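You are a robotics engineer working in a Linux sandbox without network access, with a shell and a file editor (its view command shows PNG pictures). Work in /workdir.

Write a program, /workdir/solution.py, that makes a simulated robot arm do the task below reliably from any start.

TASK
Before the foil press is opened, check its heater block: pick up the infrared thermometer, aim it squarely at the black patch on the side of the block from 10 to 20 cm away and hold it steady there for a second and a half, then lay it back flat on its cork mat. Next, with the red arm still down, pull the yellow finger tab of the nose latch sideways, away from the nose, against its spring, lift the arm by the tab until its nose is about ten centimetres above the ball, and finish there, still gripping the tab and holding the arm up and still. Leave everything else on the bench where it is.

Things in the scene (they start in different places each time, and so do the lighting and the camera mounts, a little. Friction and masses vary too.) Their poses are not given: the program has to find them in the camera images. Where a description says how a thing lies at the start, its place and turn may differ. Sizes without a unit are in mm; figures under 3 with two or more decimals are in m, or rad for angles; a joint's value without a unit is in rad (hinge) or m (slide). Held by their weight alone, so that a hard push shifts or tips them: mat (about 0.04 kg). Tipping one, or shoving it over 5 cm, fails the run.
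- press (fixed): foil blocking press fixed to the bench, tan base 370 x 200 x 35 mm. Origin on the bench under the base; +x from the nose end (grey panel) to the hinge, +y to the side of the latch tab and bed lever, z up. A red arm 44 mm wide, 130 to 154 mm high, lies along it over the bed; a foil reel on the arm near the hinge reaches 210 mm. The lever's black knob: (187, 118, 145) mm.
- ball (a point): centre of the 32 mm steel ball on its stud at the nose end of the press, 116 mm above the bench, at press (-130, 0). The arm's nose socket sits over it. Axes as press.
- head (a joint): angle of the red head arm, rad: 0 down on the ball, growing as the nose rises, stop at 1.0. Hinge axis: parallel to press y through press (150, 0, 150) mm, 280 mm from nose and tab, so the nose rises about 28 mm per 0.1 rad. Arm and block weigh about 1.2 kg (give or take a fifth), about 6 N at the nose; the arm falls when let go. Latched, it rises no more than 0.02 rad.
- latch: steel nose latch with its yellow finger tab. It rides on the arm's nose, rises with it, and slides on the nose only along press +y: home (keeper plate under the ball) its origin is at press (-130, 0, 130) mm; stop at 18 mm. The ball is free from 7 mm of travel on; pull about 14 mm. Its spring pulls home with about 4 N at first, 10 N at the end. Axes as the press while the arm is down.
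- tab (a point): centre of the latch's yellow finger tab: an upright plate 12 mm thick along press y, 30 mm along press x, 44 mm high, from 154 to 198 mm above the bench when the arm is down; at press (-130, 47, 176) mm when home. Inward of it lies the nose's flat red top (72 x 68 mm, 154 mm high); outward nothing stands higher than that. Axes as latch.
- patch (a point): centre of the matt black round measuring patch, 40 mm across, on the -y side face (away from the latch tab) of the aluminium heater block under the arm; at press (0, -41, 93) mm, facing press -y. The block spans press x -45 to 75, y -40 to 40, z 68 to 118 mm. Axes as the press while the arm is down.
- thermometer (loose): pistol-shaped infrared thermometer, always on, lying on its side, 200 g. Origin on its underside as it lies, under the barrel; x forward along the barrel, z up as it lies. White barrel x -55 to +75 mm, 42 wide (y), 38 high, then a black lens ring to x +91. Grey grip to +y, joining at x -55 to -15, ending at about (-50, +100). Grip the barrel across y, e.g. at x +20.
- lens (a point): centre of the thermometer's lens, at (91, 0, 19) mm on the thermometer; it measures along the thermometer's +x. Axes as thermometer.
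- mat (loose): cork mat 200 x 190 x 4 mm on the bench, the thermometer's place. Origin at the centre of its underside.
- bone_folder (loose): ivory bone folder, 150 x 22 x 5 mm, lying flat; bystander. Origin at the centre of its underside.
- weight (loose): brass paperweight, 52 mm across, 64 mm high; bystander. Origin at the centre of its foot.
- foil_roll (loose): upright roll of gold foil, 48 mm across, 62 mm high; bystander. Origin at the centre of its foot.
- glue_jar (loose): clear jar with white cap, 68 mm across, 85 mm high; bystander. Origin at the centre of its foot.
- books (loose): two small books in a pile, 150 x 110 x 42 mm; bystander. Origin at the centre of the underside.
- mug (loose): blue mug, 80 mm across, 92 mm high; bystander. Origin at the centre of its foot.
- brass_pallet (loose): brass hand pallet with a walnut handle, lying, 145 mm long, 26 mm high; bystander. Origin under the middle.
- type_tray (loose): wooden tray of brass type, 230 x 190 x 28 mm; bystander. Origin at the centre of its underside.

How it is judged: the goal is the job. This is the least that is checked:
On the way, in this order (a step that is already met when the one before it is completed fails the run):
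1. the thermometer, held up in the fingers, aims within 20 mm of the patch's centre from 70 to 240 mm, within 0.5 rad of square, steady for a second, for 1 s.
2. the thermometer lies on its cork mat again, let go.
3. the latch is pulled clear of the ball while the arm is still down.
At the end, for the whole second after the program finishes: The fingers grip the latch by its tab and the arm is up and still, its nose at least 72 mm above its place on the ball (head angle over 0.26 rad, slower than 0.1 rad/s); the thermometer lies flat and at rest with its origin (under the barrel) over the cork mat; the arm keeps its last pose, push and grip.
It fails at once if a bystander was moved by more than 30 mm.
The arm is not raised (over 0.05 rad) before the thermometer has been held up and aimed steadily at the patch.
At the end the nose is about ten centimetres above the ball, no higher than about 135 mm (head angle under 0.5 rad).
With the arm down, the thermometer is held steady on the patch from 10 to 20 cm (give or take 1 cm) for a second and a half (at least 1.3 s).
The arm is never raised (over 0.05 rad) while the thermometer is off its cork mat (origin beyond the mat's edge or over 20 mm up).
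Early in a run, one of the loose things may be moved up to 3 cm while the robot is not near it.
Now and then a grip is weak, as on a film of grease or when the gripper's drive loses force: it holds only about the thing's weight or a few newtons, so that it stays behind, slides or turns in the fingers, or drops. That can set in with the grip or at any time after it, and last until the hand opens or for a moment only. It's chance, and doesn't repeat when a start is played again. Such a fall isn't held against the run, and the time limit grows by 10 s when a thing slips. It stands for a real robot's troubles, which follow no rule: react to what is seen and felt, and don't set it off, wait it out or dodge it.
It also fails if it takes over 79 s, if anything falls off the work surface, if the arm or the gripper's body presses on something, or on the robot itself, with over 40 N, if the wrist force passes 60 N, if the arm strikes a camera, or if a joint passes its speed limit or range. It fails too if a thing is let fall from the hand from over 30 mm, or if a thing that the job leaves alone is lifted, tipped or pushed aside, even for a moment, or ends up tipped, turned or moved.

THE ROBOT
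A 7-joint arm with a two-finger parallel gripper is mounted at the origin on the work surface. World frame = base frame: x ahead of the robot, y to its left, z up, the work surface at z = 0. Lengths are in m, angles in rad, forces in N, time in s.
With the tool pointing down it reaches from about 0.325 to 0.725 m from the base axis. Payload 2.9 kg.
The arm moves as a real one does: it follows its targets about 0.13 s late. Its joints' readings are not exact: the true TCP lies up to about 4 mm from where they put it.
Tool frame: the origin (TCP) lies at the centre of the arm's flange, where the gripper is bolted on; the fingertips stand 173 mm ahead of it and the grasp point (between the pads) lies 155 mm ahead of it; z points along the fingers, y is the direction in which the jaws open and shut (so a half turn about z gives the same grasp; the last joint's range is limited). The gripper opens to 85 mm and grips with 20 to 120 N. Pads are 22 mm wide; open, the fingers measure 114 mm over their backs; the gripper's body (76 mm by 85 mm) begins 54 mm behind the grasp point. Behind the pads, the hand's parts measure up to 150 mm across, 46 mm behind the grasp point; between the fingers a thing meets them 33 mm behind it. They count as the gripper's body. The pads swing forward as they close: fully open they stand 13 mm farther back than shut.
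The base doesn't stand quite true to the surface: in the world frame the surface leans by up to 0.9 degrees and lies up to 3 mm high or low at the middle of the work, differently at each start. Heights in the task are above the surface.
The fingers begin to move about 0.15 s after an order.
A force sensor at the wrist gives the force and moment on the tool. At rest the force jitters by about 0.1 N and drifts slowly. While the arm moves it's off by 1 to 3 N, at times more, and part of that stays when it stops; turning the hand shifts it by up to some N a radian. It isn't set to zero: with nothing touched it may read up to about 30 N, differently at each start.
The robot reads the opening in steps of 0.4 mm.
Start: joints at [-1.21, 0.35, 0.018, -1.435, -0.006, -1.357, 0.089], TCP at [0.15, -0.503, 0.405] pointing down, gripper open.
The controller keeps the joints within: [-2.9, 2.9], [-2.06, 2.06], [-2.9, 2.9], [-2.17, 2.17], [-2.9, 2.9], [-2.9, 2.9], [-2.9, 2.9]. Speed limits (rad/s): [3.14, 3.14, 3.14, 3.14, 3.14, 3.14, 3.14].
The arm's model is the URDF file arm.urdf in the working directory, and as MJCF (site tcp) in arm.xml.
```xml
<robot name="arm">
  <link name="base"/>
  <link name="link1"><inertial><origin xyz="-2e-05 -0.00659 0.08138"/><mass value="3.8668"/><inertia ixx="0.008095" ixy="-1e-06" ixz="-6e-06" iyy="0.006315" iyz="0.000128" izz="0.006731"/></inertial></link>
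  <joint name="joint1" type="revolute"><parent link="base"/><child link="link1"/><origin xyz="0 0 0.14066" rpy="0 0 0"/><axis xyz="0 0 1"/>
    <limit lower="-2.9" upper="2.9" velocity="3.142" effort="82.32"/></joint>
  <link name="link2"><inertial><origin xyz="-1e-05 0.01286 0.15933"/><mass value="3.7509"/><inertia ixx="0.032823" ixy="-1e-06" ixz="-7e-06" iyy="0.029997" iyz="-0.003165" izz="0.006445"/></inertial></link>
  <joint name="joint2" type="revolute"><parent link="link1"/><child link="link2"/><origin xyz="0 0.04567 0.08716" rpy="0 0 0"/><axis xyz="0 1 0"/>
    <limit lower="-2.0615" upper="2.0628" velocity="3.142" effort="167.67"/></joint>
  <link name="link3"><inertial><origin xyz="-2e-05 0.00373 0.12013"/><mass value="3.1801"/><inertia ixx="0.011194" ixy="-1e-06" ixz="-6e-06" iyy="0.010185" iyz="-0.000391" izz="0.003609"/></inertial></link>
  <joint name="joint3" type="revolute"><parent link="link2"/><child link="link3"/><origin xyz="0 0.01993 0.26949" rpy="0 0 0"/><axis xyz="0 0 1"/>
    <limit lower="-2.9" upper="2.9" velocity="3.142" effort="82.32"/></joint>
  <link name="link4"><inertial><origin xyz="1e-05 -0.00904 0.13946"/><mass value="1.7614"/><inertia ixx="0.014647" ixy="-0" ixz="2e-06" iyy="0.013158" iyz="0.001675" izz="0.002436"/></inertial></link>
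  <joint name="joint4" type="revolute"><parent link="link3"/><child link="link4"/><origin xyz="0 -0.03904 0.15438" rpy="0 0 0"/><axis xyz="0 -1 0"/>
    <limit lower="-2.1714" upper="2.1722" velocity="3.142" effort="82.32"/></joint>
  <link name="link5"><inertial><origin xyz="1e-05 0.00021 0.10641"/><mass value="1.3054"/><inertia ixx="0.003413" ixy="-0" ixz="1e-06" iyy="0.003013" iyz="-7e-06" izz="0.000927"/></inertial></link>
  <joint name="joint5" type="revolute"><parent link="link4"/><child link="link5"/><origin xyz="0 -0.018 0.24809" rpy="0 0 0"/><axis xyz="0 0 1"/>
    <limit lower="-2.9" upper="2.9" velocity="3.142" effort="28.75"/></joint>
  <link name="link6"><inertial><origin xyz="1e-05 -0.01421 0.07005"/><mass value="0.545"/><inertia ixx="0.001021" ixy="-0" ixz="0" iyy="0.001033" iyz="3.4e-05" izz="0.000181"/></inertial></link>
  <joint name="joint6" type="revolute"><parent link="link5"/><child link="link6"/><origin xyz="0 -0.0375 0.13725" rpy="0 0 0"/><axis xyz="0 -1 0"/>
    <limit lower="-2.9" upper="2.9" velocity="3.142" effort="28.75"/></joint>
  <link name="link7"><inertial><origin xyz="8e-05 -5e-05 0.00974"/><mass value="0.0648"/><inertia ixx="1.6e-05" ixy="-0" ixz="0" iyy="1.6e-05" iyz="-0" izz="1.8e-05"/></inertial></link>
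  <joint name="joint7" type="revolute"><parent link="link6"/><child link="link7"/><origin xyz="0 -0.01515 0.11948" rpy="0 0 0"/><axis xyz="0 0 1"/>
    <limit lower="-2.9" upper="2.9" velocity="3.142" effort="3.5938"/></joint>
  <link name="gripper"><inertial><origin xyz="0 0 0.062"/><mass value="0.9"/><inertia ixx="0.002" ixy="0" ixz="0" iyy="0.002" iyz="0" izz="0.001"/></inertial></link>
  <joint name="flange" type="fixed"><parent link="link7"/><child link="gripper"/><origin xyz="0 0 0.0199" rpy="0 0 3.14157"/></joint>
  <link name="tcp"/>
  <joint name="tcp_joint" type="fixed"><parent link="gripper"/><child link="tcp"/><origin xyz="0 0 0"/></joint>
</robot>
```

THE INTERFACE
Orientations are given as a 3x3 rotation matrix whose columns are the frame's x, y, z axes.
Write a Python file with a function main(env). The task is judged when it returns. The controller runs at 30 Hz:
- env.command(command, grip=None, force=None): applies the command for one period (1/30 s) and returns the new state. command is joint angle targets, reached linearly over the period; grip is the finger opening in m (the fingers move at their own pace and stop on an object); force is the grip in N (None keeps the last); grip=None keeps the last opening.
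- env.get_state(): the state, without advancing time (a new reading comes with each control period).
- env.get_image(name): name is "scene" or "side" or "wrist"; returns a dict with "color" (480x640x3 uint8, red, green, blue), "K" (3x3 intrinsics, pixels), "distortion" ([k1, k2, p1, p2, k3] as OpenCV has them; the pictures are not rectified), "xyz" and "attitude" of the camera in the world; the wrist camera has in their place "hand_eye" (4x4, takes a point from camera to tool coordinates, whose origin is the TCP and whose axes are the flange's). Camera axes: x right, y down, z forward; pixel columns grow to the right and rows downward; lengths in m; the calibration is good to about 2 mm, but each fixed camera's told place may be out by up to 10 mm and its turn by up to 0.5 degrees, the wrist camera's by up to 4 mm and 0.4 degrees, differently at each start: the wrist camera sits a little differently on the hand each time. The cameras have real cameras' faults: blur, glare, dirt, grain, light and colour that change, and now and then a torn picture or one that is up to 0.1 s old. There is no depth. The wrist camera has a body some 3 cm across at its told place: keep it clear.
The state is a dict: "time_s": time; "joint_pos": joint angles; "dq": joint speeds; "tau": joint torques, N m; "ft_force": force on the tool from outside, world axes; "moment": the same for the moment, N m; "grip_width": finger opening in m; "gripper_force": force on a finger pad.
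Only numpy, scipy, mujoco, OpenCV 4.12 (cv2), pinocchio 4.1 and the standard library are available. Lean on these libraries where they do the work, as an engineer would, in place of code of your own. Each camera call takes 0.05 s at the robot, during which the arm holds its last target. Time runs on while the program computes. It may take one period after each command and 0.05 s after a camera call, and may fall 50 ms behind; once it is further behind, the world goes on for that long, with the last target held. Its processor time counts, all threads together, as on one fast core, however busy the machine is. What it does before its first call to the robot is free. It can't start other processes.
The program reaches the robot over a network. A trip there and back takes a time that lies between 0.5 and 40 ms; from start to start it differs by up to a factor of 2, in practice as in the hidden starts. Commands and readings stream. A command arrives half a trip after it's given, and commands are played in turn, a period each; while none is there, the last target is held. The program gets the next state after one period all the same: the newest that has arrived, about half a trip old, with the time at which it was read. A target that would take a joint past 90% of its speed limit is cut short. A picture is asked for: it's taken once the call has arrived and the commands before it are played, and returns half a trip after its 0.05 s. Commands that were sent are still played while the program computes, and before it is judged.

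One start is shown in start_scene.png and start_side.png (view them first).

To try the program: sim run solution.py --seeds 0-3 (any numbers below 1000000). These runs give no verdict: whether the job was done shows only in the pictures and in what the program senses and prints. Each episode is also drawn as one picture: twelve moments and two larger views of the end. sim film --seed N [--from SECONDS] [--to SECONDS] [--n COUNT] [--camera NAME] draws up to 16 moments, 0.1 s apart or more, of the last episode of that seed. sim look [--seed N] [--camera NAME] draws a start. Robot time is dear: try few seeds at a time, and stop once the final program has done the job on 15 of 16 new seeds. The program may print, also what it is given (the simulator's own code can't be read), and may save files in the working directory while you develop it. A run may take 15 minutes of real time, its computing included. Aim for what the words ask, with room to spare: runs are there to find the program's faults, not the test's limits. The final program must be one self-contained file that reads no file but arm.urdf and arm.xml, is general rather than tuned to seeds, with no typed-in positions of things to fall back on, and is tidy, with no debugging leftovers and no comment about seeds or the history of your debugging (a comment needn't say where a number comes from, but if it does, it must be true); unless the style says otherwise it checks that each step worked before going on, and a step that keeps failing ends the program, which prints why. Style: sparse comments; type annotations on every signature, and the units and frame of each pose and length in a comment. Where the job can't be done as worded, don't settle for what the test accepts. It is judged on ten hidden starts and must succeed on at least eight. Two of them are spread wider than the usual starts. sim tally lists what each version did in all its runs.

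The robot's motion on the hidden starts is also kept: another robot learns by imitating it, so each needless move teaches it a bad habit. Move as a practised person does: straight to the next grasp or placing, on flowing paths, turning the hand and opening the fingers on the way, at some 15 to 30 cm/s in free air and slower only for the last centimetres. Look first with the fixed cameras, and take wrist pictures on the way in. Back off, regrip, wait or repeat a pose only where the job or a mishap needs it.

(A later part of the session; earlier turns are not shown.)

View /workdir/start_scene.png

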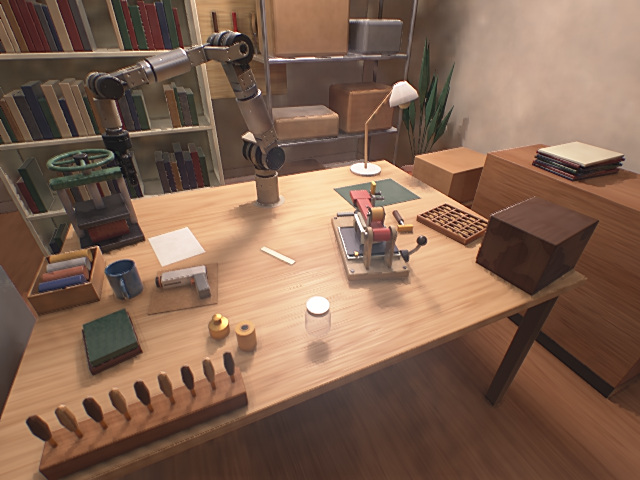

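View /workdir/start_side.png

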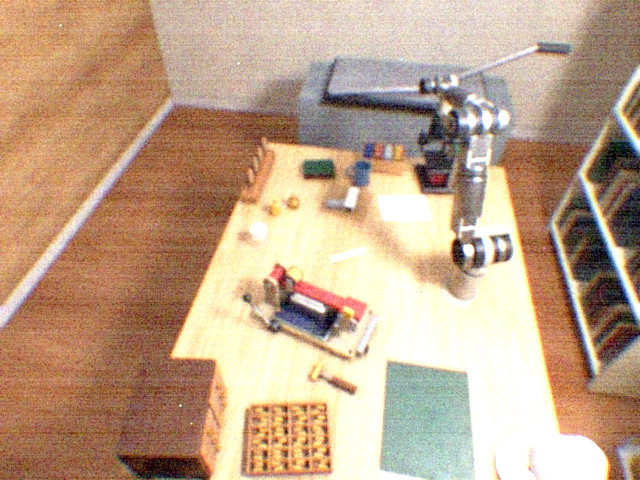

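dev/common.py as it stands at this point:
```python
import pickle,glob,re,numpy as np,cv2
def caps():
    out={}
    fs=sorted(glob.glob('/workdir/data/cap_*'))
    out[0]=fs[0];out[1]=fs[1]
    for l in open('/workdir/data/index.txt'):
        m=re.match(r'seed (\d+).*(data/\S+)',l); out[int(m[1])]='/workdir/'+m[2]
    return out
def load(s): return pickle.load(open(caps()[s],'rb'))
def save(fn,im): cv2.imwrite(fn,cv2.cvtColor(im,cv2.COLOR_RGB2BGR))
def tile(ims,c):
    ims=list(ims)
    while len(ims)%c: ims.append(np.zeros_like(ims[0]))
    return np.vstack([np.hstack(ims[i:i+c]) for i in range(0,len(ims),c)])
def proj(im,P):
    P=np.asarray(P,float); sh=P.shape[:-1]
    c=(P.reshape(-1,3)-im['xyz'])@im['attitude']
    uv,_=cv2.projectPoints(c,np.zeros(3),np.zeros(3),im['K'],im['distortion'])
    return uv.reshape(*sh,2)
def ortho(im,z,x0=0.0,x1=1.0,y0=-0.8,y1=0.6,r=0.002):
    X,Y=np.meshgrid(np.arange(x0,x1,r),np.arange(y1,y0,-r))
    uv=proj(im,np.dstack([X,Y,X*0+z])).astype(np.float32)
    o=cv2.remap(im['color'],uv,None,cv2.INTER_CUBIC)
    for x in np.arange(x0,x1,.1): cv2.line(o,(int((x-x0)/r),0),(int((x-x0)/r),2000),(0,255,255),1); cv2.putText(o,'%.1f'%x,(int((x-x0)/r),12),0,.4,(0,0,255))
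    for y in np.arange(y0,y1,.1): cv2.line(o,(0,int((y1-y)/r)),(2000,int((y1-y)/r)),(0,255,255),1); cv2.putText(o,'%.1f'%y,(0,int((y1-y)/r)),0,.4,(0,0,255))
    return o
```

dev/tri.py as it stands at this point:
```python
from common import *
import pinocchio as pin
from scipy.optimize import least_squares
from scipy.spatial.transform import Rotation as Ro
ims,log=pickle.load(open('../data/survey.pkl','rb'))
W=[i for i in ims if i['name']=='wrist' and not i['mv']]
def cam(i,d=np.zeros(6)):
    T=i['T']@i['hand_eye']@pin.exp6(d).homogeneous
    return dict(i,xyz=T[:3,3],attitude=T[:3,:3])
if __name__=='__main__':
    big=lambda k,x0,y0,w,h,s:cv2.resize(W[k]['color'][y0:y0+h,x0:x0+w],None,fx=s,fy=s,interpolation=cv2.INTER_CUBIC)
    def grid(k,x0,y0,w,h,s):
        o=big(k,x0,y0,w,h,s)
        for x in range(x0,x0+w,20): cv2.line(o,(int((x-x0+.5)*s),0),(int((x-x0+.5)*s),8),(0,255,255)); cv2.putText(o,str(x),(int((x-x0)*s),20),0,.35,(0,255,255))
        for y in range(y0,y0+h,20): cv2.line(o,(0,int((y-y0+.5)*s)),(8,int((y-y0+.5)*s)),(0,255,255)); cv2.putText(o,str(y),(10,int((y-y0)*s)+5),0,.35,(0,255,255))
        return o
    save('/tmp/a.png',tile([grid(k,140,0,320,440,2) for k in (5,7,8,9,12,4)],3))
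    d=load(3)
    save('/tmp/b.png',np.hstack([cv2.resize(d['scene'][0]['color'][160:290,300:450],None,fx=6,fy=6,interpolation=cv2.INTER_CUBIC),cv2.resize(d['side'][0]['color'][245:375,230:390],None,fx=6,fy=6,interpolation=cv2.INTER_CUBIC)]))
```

```bash
cd /workdir/dev; cat > p1_vision.py <<'E'
"""Check the foil press's heater block with the thermometer, then unlatch and lift its arm.

Units are m, rad, N and s unless a comment says mm. A pose is a 4x4 matrix taking points of a
frame into its parent frame; "world" is the robot's base frame. The tool frame has its origin at
the flange, z along the fingers and y along the jaws' travel.
"""
from __future__ import annotations

import itertools
from collections import deque
from collections.abc import Callable, Iterable, Sequence
from dataclasses import dataclass
from typing import Any

import cv2
import numpy as np
import pinocchio as pin
from scipy.interpolate import BSpline
from scipy.spatial.transform import Rotation

cv2.setNumThreads(1)

Array = np.ndarray
Colour = tuple[int, int, int]
Span = tuple[float, float]
MM = 1e-3


def pose(xyz: Sequence[float] = (0, 0, 0), turn: Sequence[float] = (0, 0, 0)) -> Array:
    """Pose from a position (m) and a rotation vector (rad), both in the parent frame."""
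    result = np.eye(4)
    result[:3, :3] = pin.exp3(np.asarray(turn, float))
    result[:3, 3] = xyz
    return result


def inverse(frame: Array) -> Array:
    return np.linalg.inv(frame)


def carry(frame: Array, points: Array) -> Array:
    """Points (m) of a frame, expressed in its parent."""
    return points @ frame[:3, :3].T + frame[:3, 3]


def heading(frame: Array) -> float:
    """Direction (rad) of a frame's x axis about the parent's z."""
    return float(np.arctan2(frame[1, 0], frame[0, 0]))


# ---------------------------------------------------------------- what things look like

WOOD, CORK, TAN = (215, 170, 120), (160, 112, 80), (160, 135, 98)
RED, YELLOW, NAVY = (175, 55, 55), (220, 175, 60), (55, 55, 85)
WHITE, STEEL, GREY, BLACK = (215, 210, 198), (140, 130, 120), (115, 110, 118), (40, 36, 35)


@dataclass
class Part:
    """A convex piece of a thing. Higher layers hide lower ones when seen from above."""
    frame: str
    corners: Array  # m, in `frame`
    colour: Colour
    layer: int
    traced: bool = True  # false for rough shapes, which only hide what is behind them


def box(x: Span, y: Span, z: Span, radius: float = 0.0) -> Array:
    """Corners (m) of a box with rounded edges, given in mm."""
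    limits = np.array([sorted(x), sorted(y), sorted(z)], float)
    arc = np.array([d for d in itertools.product((0, 1), repeat=3) if any(d)], float)
    arc *= radius / np.linalg.norm(arc, axis=1, keepdims=True)
    corners = [limits[range(3), side] + (2 * np.array(side) - 1) * (arc - radius)
               for side in itertools.product((0, 1), repeat=3)]
    return np.unique(np.vstack(corners), axis=0) * MM


def cylinder(axis: int, span: Span, centre: Span, radius: float) -> Array:
    """Rim points (m) of a cylinder given in mm; `centre` is in the two other axes."""
    angles = np.linspace(0, 2 * np.pi, 16, endpoint=False)
    rim = np.c_[np.cos(angles), np.sin(angles)] * radius + centre
    return np.vstack([np.insert(rim, axis, end, axis=1) for end in span]) * MM


HINGE = pose((0.150, 0, 0.150))  # head frame in the press frame, arm down
TAB = pose((-0.130, 0.047, 0.176))  # latch frame in the press frame, arm down and latch home


def press_parts() -> list[Part]:
    """Written in mm in the press frame, arm down and latch home."""
    fixed = [
        (box((-180, 190), (-100, 100), (0, 35), 4), TAN, 0),
        (box((-198, -180), (-75, 75), (8, 42), 2), (95, 90, 88), 0),
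        (box((-77, 115), (-87, 87), (44, 48)), NAVY, 1),
        (cylinder(2, (35, 85), (-130, 0), 16), BLACK, 2),
        (box((173, 201), (104, 132), (131, 159), 14), BLACK, 5),
    ]
    for side in (-1, 1):
        y = (32 * side, 46 * side)
        post = np.vstack([box((122, 178), y, (35, 150)), cylinder(1, y, (150, 150), 28)])
        fixed.append((post, TAN, 6))
    head = [
        (box((-45, 75), (-40, 40), (68, 118)), STEEL, 3),
        (box((-40, 70), (-32, 32), (118, 130)), (165, 155, 145), 4),
        (box((-94, 135), (-22, 22), (130, 154), 2), RED, 5),
        (box((-166, -94), (-34, 34), (130, 154), 3), RED, 5),
        (cylinder(1, (-29, 29), (150, 150), 23), RED, 6),
        (cylinder(1, (-20, 20), (85, 187), 23), YELLOW, 6),
    ]
    latch = [
        (box((-160, -100), (44, 50), (96, 156)), (105, 92, 85), 5),
        (box((-145, -115), (41, 53), (154, 198), 2.5), YELLOW, 7),
    ]
    groups = (("press", np.eye(4), fixed), ("head", HINGE, head), ("latch", TAB, latch))
    return [Part(name, corners - origin[:3, 3], colour, layer)
            for name, origin, pieces in groups for corners, colour, layer in pieces]


def thermometer_parts() -> list[Part]:
    """Written in mm in the thermometer's frame."""
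    grip = carry(pose((-0.033, 0.018, 0), (0, 0, 0.18)), box((-17, 17), (0, 86), (1, 37), 4))
    return [Part("thermometer", box((-55, 75), (-21, 21), (0, 38), 4), WHITE, 9),
            Part("thermometer", cylinder(0, (75, 91), (0, 19), 17), (70, 50, 42), 8),
            Part("thermometer", grip, GREY, 8)]


def hand_parts(opening: float) -> list[Part]:
    """Written in mm in the tool frame, for a finger opening in m."""
    half = opening / MM / 2
    tip = 116 + np.sqrt(57 ** 2 - (half - 6) ** 2)
    parts = [Part("tool", box((-38, 38), (-43, 43), (55, 78), 8), BLACK, 12, False)]
    for side in (-1, 1):
        pad = box((-11, 11), (half * side, (half + 7.5) * side), (tip - 37.5, tip))
        back = box((-8, 8), ((half + 7.5) * side, (half + 15) * side), (tip - 45, tip - 8))
        links = np.vstack([box((-15, 15), ((half + 1) * side, (half + 28) * side),
                               (tip - 50, tip - 37)),
                           box((-20, 20), (8 * side, 72 * side), (65, 80))])
        parts += [Part("tool", back, BLACK, 10, False), Part("tool", pad, BLACK, 11),
                  Part("tool", links, BLACK, 12, False)]
    return parts


PRESS = press_parts()
THERMOMETER = thermometer_parts()


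# ---------------------------------------------------------------- vision

LOG = np.log(np.arange(256, dtype=np.float32) + 30)
OPPONENTS = np.array([[0.33, 0.33, 0.33], [2, -2, 0], [0.9, 0.9, -1.8]], np.float32)


def tones(rgb: Array) -> Array:
    """Log brightness, red-green and yellow-blue: their differences change little with the light."""
    return cv2.transform(cv2.LUT(rgb, LOG), OPPONENTS)


def tone_table(colours: Iterable[Colour]) -> Array:
    return tones(np.array([list(colours)], np.uint8))[0]


@dataclass
class Picture:
    camera: str
    tones: Array  # free of lens distortion
    intrinsics: Array  # px

    def project(self, points: Array) -> Array:
        """Pixels of points given in the camera's frame (m)."""
        scaled = points @ self.intrinsics.T
        return scaled[:, :2] / np.maximum(scaled[:, 2:], 0.01)


def paint(parts: Sequence[Part], corners: Sequence[Array], pixels: Sequence[Array],
          shape: tuple[int, int]) -> tuple[Array, list[Array]]:
    """Image of part numbers (0: background) and the corner indices round each part's outline.

    `corners` are relative to the camera (m); `pixels` are where they land in the image.
    """
    labels = np.zeros(shape, np.uint8)
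    hulls = [cv2.convexHull(p.astype(np.float32), returnPoints=False).ravel() for p in pixels]
    order = sorted(range(len(parts)),
                   key=lambda i: (parts[i].layer, -np.linalg.norm(corners[i].mean(axis=0))))
    for i in order:
        cv2.fillConvexPoly(labels, np.round(pixels[i][hulls[i]] * 16).astype(np.int32), i + 1,
                           shift=4)
    return labels, hulls


@dataclass
class Edges:
    """Points on the predicted outlines, and the colour steps the picture shows near each."""
    frames: Array  # name of each point's frame
    points: Array  # m, in the world frame as believed when they were traced
    normals: Array  # unit, in the image
    offsets: Array  # px along the normal, one column per candidate step
    strengths: Array  # 0 to 1, one column per candidate step


class Scene:
    """Poses of the cameras and things as a tree of frames, refined by a Kalman filter."""

    NAMES = ("scene", "side", "tool", "wrist", "bench", "press", "head", "latch", "thermometer")

    def __init__(self) -> None:
        self.parents: dict[str, str] = {}
        self.poses: dict[str, Array] = {}
        self.covariance = np.eye(6 * len(self.NAMES))

    def block(self, name: str) -> slice:
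        start = 6 * self.NAMES.index(name)
        return slice(start, start + 6)

    def put(self, name: str, parent: str, frame: Array, shift: Sequence[float] | float,
            turn: Sequence[float] | float) -> None:
        """Start a frame afresh, with standard deviations (m, rad) along its own axes."""
        self.parents[name], self.poses[name] = parent, frame
        self.covariance[self.block(name)] = 0
        self.covariance[:, self.block(name)] = 0
        self.loosen(name, shift, turn)

    def loosen(self, name: str, shift: Sequence[float] | float,
               turn: Sequence[float] | float) -> None:
        spread = np.r_[np.broadcast_to(shift, 3), np.broadcast_to(turn, 3)]
        self.covariance[self.block(name), self.block(name)] += np.diag(spread ** 2 + 1e-10)

    def lineage(self, name: str) -> list[str]:
        return [] if name == "world" else [*self.lineage(self.parents[name]), name]

    def world(self, name: str) -> Array:
        frame = np.eye(4)
        for link in self.lineage(name):
            frame = frame @ self.poses[link]
        return frame

    def search(self, pictures: Sequence[Picture], parts: Sequence[Part], ground: Colour,
               rest: Array, reach: Span, turns: Array, cell: float) -> tuple[Array, float]:
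        """Match a thing's rendering against the pictures, each warped onto one level plane.

        The thing's pose `rest` (bench frame) is shifted by up to `reach` (m, along x and y) in
        steps of `cell` (m) and turned about the vertical by each of `turns`. Returns the best
        pose in the bench frame and its correlation.
        """
        root = parts[0].frame
        into_root = {name: inverse(self.world(root)) @ self.world(name)
                     for name in {part.frame for part in parts}}
        local = [carry(into_root[part.frame], part.corners) @ rest[:3, :3].T for part in parts]
        every = np.vstack(local)
        level = rest[2, 3] + 0.7 * every[:, 2].max() + 0.3 * every[:, 2].min()
        palette = tone_table([ground, *(part.colour for part in parts)])
        steps = np.round(np.array(reach) / cell).astype(int)
        scores = np.zeros((len(turns), 2 * steps[1] + 1, 2 * steps[0] + 1), np.float32)
        for picture in pictures:
            camera = inverse(self.world("bench")) @ self.world(picture.camera)
            eye = camera[:3, 3] - (*rest[:2, 3], level)
            views = []
            for turn in turns:
                spin = pin.exp3(np.array([0, 0, turn]))
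                rays = [c @ spin.T + (0, 0, rest[2, 3] - level) - eye for c in local]
                views.append((rays, [(eye - r * eye[2] / r[:, 2:])[:, :2] / cell for r in rays]))
            margin = int(np.ceil(0.012 / cell))
            bounds = [(np.floor(np.vstack(p).min(axis=0)).astype(int) - margin,
                       np.ceil(np.vstack(p).max(axis=0)).astype(int) + margin) for _, p in views]
            first = np.min([low for low, _ in bounds], axis=0) - steps
            size = np.max([high for _, high in bounds], axis=0) + steps - first + 1
            fine = pose((*(rest[:2, 3] + (first - 0.25) * cell), level)) @ np.diag(
                [cell / 2, cell / 2, 1, 1])
            warp = picture.intrinsics @ (inverse(camera) @ fine)[:3][:, [0, 1, 3]]
            plan = cv2.warpPerspective(picture.tones, warp, tuple(2 * size), None,
                                       cv2.INTER_LINEAR | cv2.WARP_INVERSE_MAP,
                                       cv2.BORDER_REPLICATE)
            plan = cv2.resize(plan, tuple(size), interpolation=cv2.INTER_AREA)
            for score, (rays, pixels), (low, high) in zip(scores, views, bounds):
                extent = high - low + 1
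                labels, _ = paint(parts, rays, [2 * (p - low) + 0.5 for p in pixels],
                                  tuple(2 * extent[::-1]))
                template = cv2.resize(palette[labels], tuple(extent), interpolation=cv2.INTER_AREA)
                mask = cv2.dilate((labels[::2, ::2] > 0).astype(np.uint8),
                                  np.ones((2 * margin + 1,) * 2, np.uint8))
                x, y = low - steps - first
                window = plan[y:y + extent[1] + 2 * steps[1], x:x + extent[0] + 2 * steps[0]]
                match = cv2.matchTemplate(window, template, cv2.TM_CCOEFF_NORMED, mask=mask)
                score += np.nan_to_num(match, posinf=0, neginf=0) / len(pictures)
        k, row, column = np.unravel_index(scores.argmax(), scores.shape)
        best = pose(turn=(0, 0, turns[k])) @ rest
        best[:3, 3] = rest[:3, 3] + (*((column, row) - steps) * cell, 0)
        return best, float(scores.max())

    def trace(self, picture: Picture, parts: Sequence[Part], ground: Colour, reach: int) -> Edges:
        """Look for the expected colour step up to `reach` px to each side of the outlines."""
        camera = self.world(picture.camera)
        view = {name: inverse(camera) @ self.world(name) for name in {p.frame for p in parts}}
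        corners = [carry(view[part.frame], part.corners) for part in parts]
        pixels = [picture.project(c) for c in corners]
        height, width = picture.tones.shape[:2]
        labels, hulls = paint(parts, corners, pixels, (height, width))
        spacing = 7 if picture.camera == "wrist" else 3
        owners, points, normals = [], [], []
        for i in np.flatnonzero([part.traced for part in parts]):
            ring = np.r_[hulls[i], hulls[i][0]]
            sides = np.diff(pixels[i][ring], axis=0)
            lengths = np.linalg.norm(sides, axis=1) + 1e-9
            run = np.r_[0, np.cumsum(lengths)]
            at = np.interp(np.arange(spacing / 2, min(run[-1], 4000), spacing), run, range(len(run)))
            side, share = at.astype(int), (at % 1)[:, None]
            points.append(corners[i][ring[side]] * (1 - share) + corners[i][ring[side + 1]] * share)
            normals.append(sides[side, ::-1] * (1, -1) / lengths[side, None])
            owners.append(np.full(len(at), i + 1))
        owner, point, normal = map(np.concatenate, (owners, points, normals))
        pixel = picture.project(point)

        def label_at(offset: float) -> Array:
            x, y = np.round(pixel + offset * normal).astype(int).T
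            return labels[y.clip(0, height - 1), x.clip(0, width - 1)]

        palette = tone_table([ground, *(part.colour for part in parts)])
        traced = np.array([True, *(part.traced for part in parts)])
        step = palette[label_at(2)] - palette[owner]
        contrast = np.linalg.norm(step, axis=1)
        keep = ((label_at(-1.5) == owner) & traced[label_at(2)] & traced[label_at(5)]
                & (contrast > 0.2) & (point[:, 2] > 0.03)
                & np.all((pixel > 6) & (pixel < (width - 6, height - 6)), axis=1))
        owner, point, normal, pixel = owner[keep], point[keep], normal[keep], pixel[keep]
        frames = np.array([part.frame for part in parts])[owner - 1]
        if not keep.any():
            return Edges(frames, point, normal, np.zeros((0, 1)), np.zeros((0, 1)))

        across = np.arange(-reach - 2, reach + 3)
        line = pixel[:, None] + across[None, :, None] * normal[:, None]
        along = normal[:, None, ::-1] * (1, -1)
        profile = np.mean([cv2.remap(picture.tones, (line + t * along).astype(np.float32), None,
                                     cv2.INTER_LINEAR, borderMode=cv2.BORDER_REPLICATE)
                           for t in np.linspace(-spacing / 3, spacing / 3, 4)], axis=0)
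        slope = np.einsum("nkc,nc->nk", profile[:, 2:] - profile[:, :-2],
                          step[keep] / contrast[keep, None])
        before, peak, after = slope[:, :-2], slope[:, 1:-1], slope[:, 2:]
        is_peak = (peak > 0) & (peak >= before) & (peak > after)
        offsets = across[2:-2] + is_peak * 0.5 * (after - before) / np.maximum(
            2 * peak - before - after, 1e-6)
        typical = 0.6 * np.median(peak.max(axis=1)) + 0.01
        strengths = is_peak * peak ** 2 / (peak ** 2 + typical ** 2)
        return Edges(frames, carry(camera, point), normal, offsets, strengths)

    def sensitivity(self, picture: Picture, edges: Edges) -> Array:
        """How far (px) each edge point moves along its normal as each frame shifts and turns."""
        camera = self.world(picture.camera)
        local = carry(inverse(camera), edges.points)
        flat = edges.normals * np.diag(picture.intrinsics)[:2] / local[:, 2:]
        gradient = np.c_[flat, -np.sum(flat * local[:, :2], axis=1) / local[:, 2]] @ camera[:3, :3].T
        jacobian = np.zeros((len(local), len(self.covariance)))
        signs = {name: -np.ones(len(local)) for name in self.lineage(picture.camera)}
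        for frame in set(edges.frames):
            for name in self.lineage(frame):
                signs[name] = signs.get(name, 0) + (edges.frames == frame)
        for name, sign in signs.items():
            frame = self.world(name)
            moment = np.cross(edges.points - frame[:3, 3], gradient)
            jacobian[:, self.block(name)] = sign[:, None] * np.c_[gradient @ frame[:3, :3],
                                                                  moment @ frame[:3, :3]]
        return jacobian

    def fit(self, picture: Picture, parts: Sequence[Part], ground: Colour,
            reaches: Sequence[int], least: float) -> float:
        """Pull the outlines onto the picture, looking `reaches` px away in successive passes.

        Returns the share of the outline found; below `least` the belief is left as it was.
        """
        before = dict(self.poses)
        prior = np.linalg.inv(self.covariance)
        total = np.zeros(len(prior))
        information, found = prior, 0.0
        for reach in reaches:
            edges = self.trace(picture, parts, ground, reach)
            if len(edges.points) < 15:
                found = 0.0
                break
            jacobian = self.sensitivity(picture, edges)
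            change = np.zeros(len(prior))
            for window in np.geomspace(0.7 * reach, max(1.0, 0.2 * reach), 6):
                miss = edges.offsets - (jacobian @ change)[:, None]
                votes = edges.strengths * np.exp(-0.5 * (miss / window) ** 2)
                pick = np.arange(len(votes)), votes.argmax(axis=1)
                weighted = jacobian.T * votes[pick] / (1.5 + 0.5 * window) ** 2
                information = prior + weighted @ jacobian
                change = np.linalg.solve(information, weighted @ edges.offsets[pick] - prior @ total)
            found = float(np.mean((abs(miss[pick]) < 1.5) & (edges.strengths[pick] > 0.3)))
            total += change
            for name in self.poses:
                self.poses[name] = before[name] @ pose(*total[self.block(name)].reshape(2, 3))
        if found < least:
            self.poses = before
        else:
            self.covariance = np.linalg.inv(information)
        return found
E
cat > vtool.py <<'E'
import sys,time,importlib,os
from common import *
sys.path.insert(0,'/workdir')
V=importlib.import_module(os.environ.get('MOD','p1_vision'))
globals().update({k:v for k,v in vars(V).items() if not k.startswith('__')})
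np.set_printoptions(precision=4,suppress=True,linewidth=200)
_m=pin.buildModelFromUrdf('/workdir/arm.urdf');_d=_m.createData()
def fk(q):
    pin.framesForwardKinematics(_m,_d,q);return _d.oMf[_m.getFrameId('tcp')].homogeneous.copy()
def pic(name,im):
    rgb=cv2.undistort(im['color'],im['K'],im['distortion'])
    p=Picture(name,cv2.GaussianBlur(tones(rgb),(0,0),.8),im['K']);p.rgb=rgb;return p
def newscene(sc,sd,wr,q):
    S=Scene()
    for n,im in(('scene',sc),('side',sd)):
        T=np.eye(4);T[:3,:3]=im['attitude'];T[:3,3]=im['xyz'];S.put(n,'world',T,.005,.004)
    S.put('tool','world',fk(q),.001,.002);S.put('wrist','tool',wr['hand_eye'],.002,.004)
    S.put('bench','world',pose((.5,0,0)),(0,0,.002),(.007,.007,0))
    S.put('press','bench',pose(),(.01,.01,0),(0,0,.05));S.put('head','press',HINGE,0,0);S.put('latch','head',inverse(HINGE)@TAB,0,0)
    S.put('thermometer','bench',pose((0,0,.004)),(.01,.01,0),(0,0,.1))
    return S
def overlay(S,p,parts,ground=WOOD,s=1,roi=None,size=None):
    e=S.trace(p,parts,ground,3);uv=p.project(carry(inverse(S.world(p.camera)),e.points))
    if size:
        c=((uv.min(0)+uv.max(0))/2).astype(int) if len(uv) else (320,240);roi=(int(np.clip(c[0]-size[0]//2,0,640-size[0])),int(np.clip(c[1]-size[1]//2,0,480-size[1])),*size)
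    x,y,w,h=roi or (0,0,640,480)
    o=cv2.resize(p.rgb[y:y+h,x:x+w],None,fx=s,fy=s,interpolation=cv2.INTER_CUBIC)
    ok=((abs(e.offsets)<1.5)&(e.strengths>.3)).any(1)
    for u,k in zip(uv,ok): cv2.circle(o,tuple(np.round(((u-(x,y)+.5)*s-.5)*8).astype(int)),8,(0,255,0) if k else (0,120,255),-1,cv2.LINE_AA,3)
    return o
E
cat > t1.py <<'E'
from vtool import *
ims,log=pickle.load(open('../data/survey.pkl','rb'))
W=[i for i in ims if i['name']=='wrist' and not i['mv']]
S=newscene(ims[0],ims[1],W[0],W[0]['s']['joint_pos'])
S.poses['press']=pose((.0124,.2158,0),(0,0,-.033))
P=[pic('wrist',w) for w in W]
print(S.fit(P[0],hand_parts(W[0]['s']['grip_width']),WOOD,(14,5,3),.3),pin.log6(inverse(W[0]['hand_eye'])@S.poses['wrist']).vector)
T,sc=S.search([pic('scene',ims[0]),pic('side',ims[1])],THERMOMETER,CORK,pose((0,-.1,.004)),(.3,.5),np.arange(36)*np.pi/18,.008);print(T[:3,3],heading(T),sc)
S.poses['thermometer']=T
out=[]
for k,(w,p) in enumerate(zip(W,P)):
    S.put('tool','world',w['T'],.001,.002)
    parts=(THERMOMETER if k<4 else PRESS)+hand_parts(w['s']['grip_width']);g=CORK if k<4 else WOOD
    t=time.process_time();f=S.fit(p,parts,g,(20,8,3),.3);t=time.process_time()-t
    X=S.world('thermometer' if k<4 else 'press');print(k,round(f,2),round(t,3),X[:3,3],pin.log3(X[:3,:3]))
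    out.append(overlay(S,p,parts,g,2,(150,0,400,480)))
save('/tmp/a.png',tile([out[k] for k in (1,3,2,13)],2));save('/tmp/b.png',tile([out[k] for k in (5,8,9,15)],2))
print(pin.log6(inverse(W[0]['hand_eye'])@S.poses['wrist']).vector)
E
export OMP_NUM_THREADS=1 OPENBLAS_NUM_THREADS=1; python t1.py
```

View /tmp/a.png

View /tmp/b.png

```text
0.6363636363636364 [-0.0003 -0.0003  0.0014  0.0003  0.0002  0.0007]
[-0.056 -0.244  0.004] 1.3962634015954636 0.6869836449623108
0 0.63 0.015 [ 0.438  -0.2385 -0.0005] [ 0.0046 -0.0065  1.4093]
1 0.62 0.017 [ 0.4378 -0.2379 -0.0029] [ 0.0068 -0.0096  1.4123]
2 0.62 0.016 [ 0.4378 -0.2377 -0.0036] [ 0.0071 -0.0105  1.4118]
3 0.63 0.015 [ 0.4373 -0.2382 -0.0038] [ 0.0094 -0.0086  1.4121]
4 0.44 0.029 [ 0.5103  0.2197 -0.0024] [ 0.0108 -0.0044 -0.0429]
5 0.43 0.032 [ 0.5103  0.2199 -0.0021] [ 0.011  -0.0042 -0.0423]
6 0.56 0.027 [ 0.5101  0.219  -0.0029] [ 0.0093 -0.005  -0.0402]
7 0.53 0.03 [ 0.5097  0.218  -0.004 ] [ 0.0065 -0.0056 -0.0391]
8 0.4 0.033 [ 0.5096  0.2177 -0.0043] [ 0.0059 -0.0044 -0.0394]
9 0.52 0.037 [ 0.5101  0.2165 -0.005 ] [ 0.0033 -0.0063 -0.039 ]
10 0.5 0.031 [ 0.5101  0.2159 -0.0053] [ 0.0022 -0.0071 -0.0373]
11 0.51 0.037 [ 0.51    0.2158 -0.0055] [ 0.0019 -0.0074 -0.0367]
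12 0.45 0.04 [ 0.51    0.2156 -0.0056] [ 0.0015 -0.0076 -0.0362]
13 0.44 0.041 [ 0.5099  0.2155 -0.0058] [ 0.0011 -0.0077 -0.0357]
14 0.52 0.041 [ 0.5099  0.2154 -0.0059] [ 0.0008 -0.008  -0.0357]
15 0.51 0.041 [ 0.5099  0.2153 -0.0059] [ 0.0006 -0.0083 -0.0357]
[-0.0015 -0.      0.0012  0.0016  0.008  -0.0006]
```

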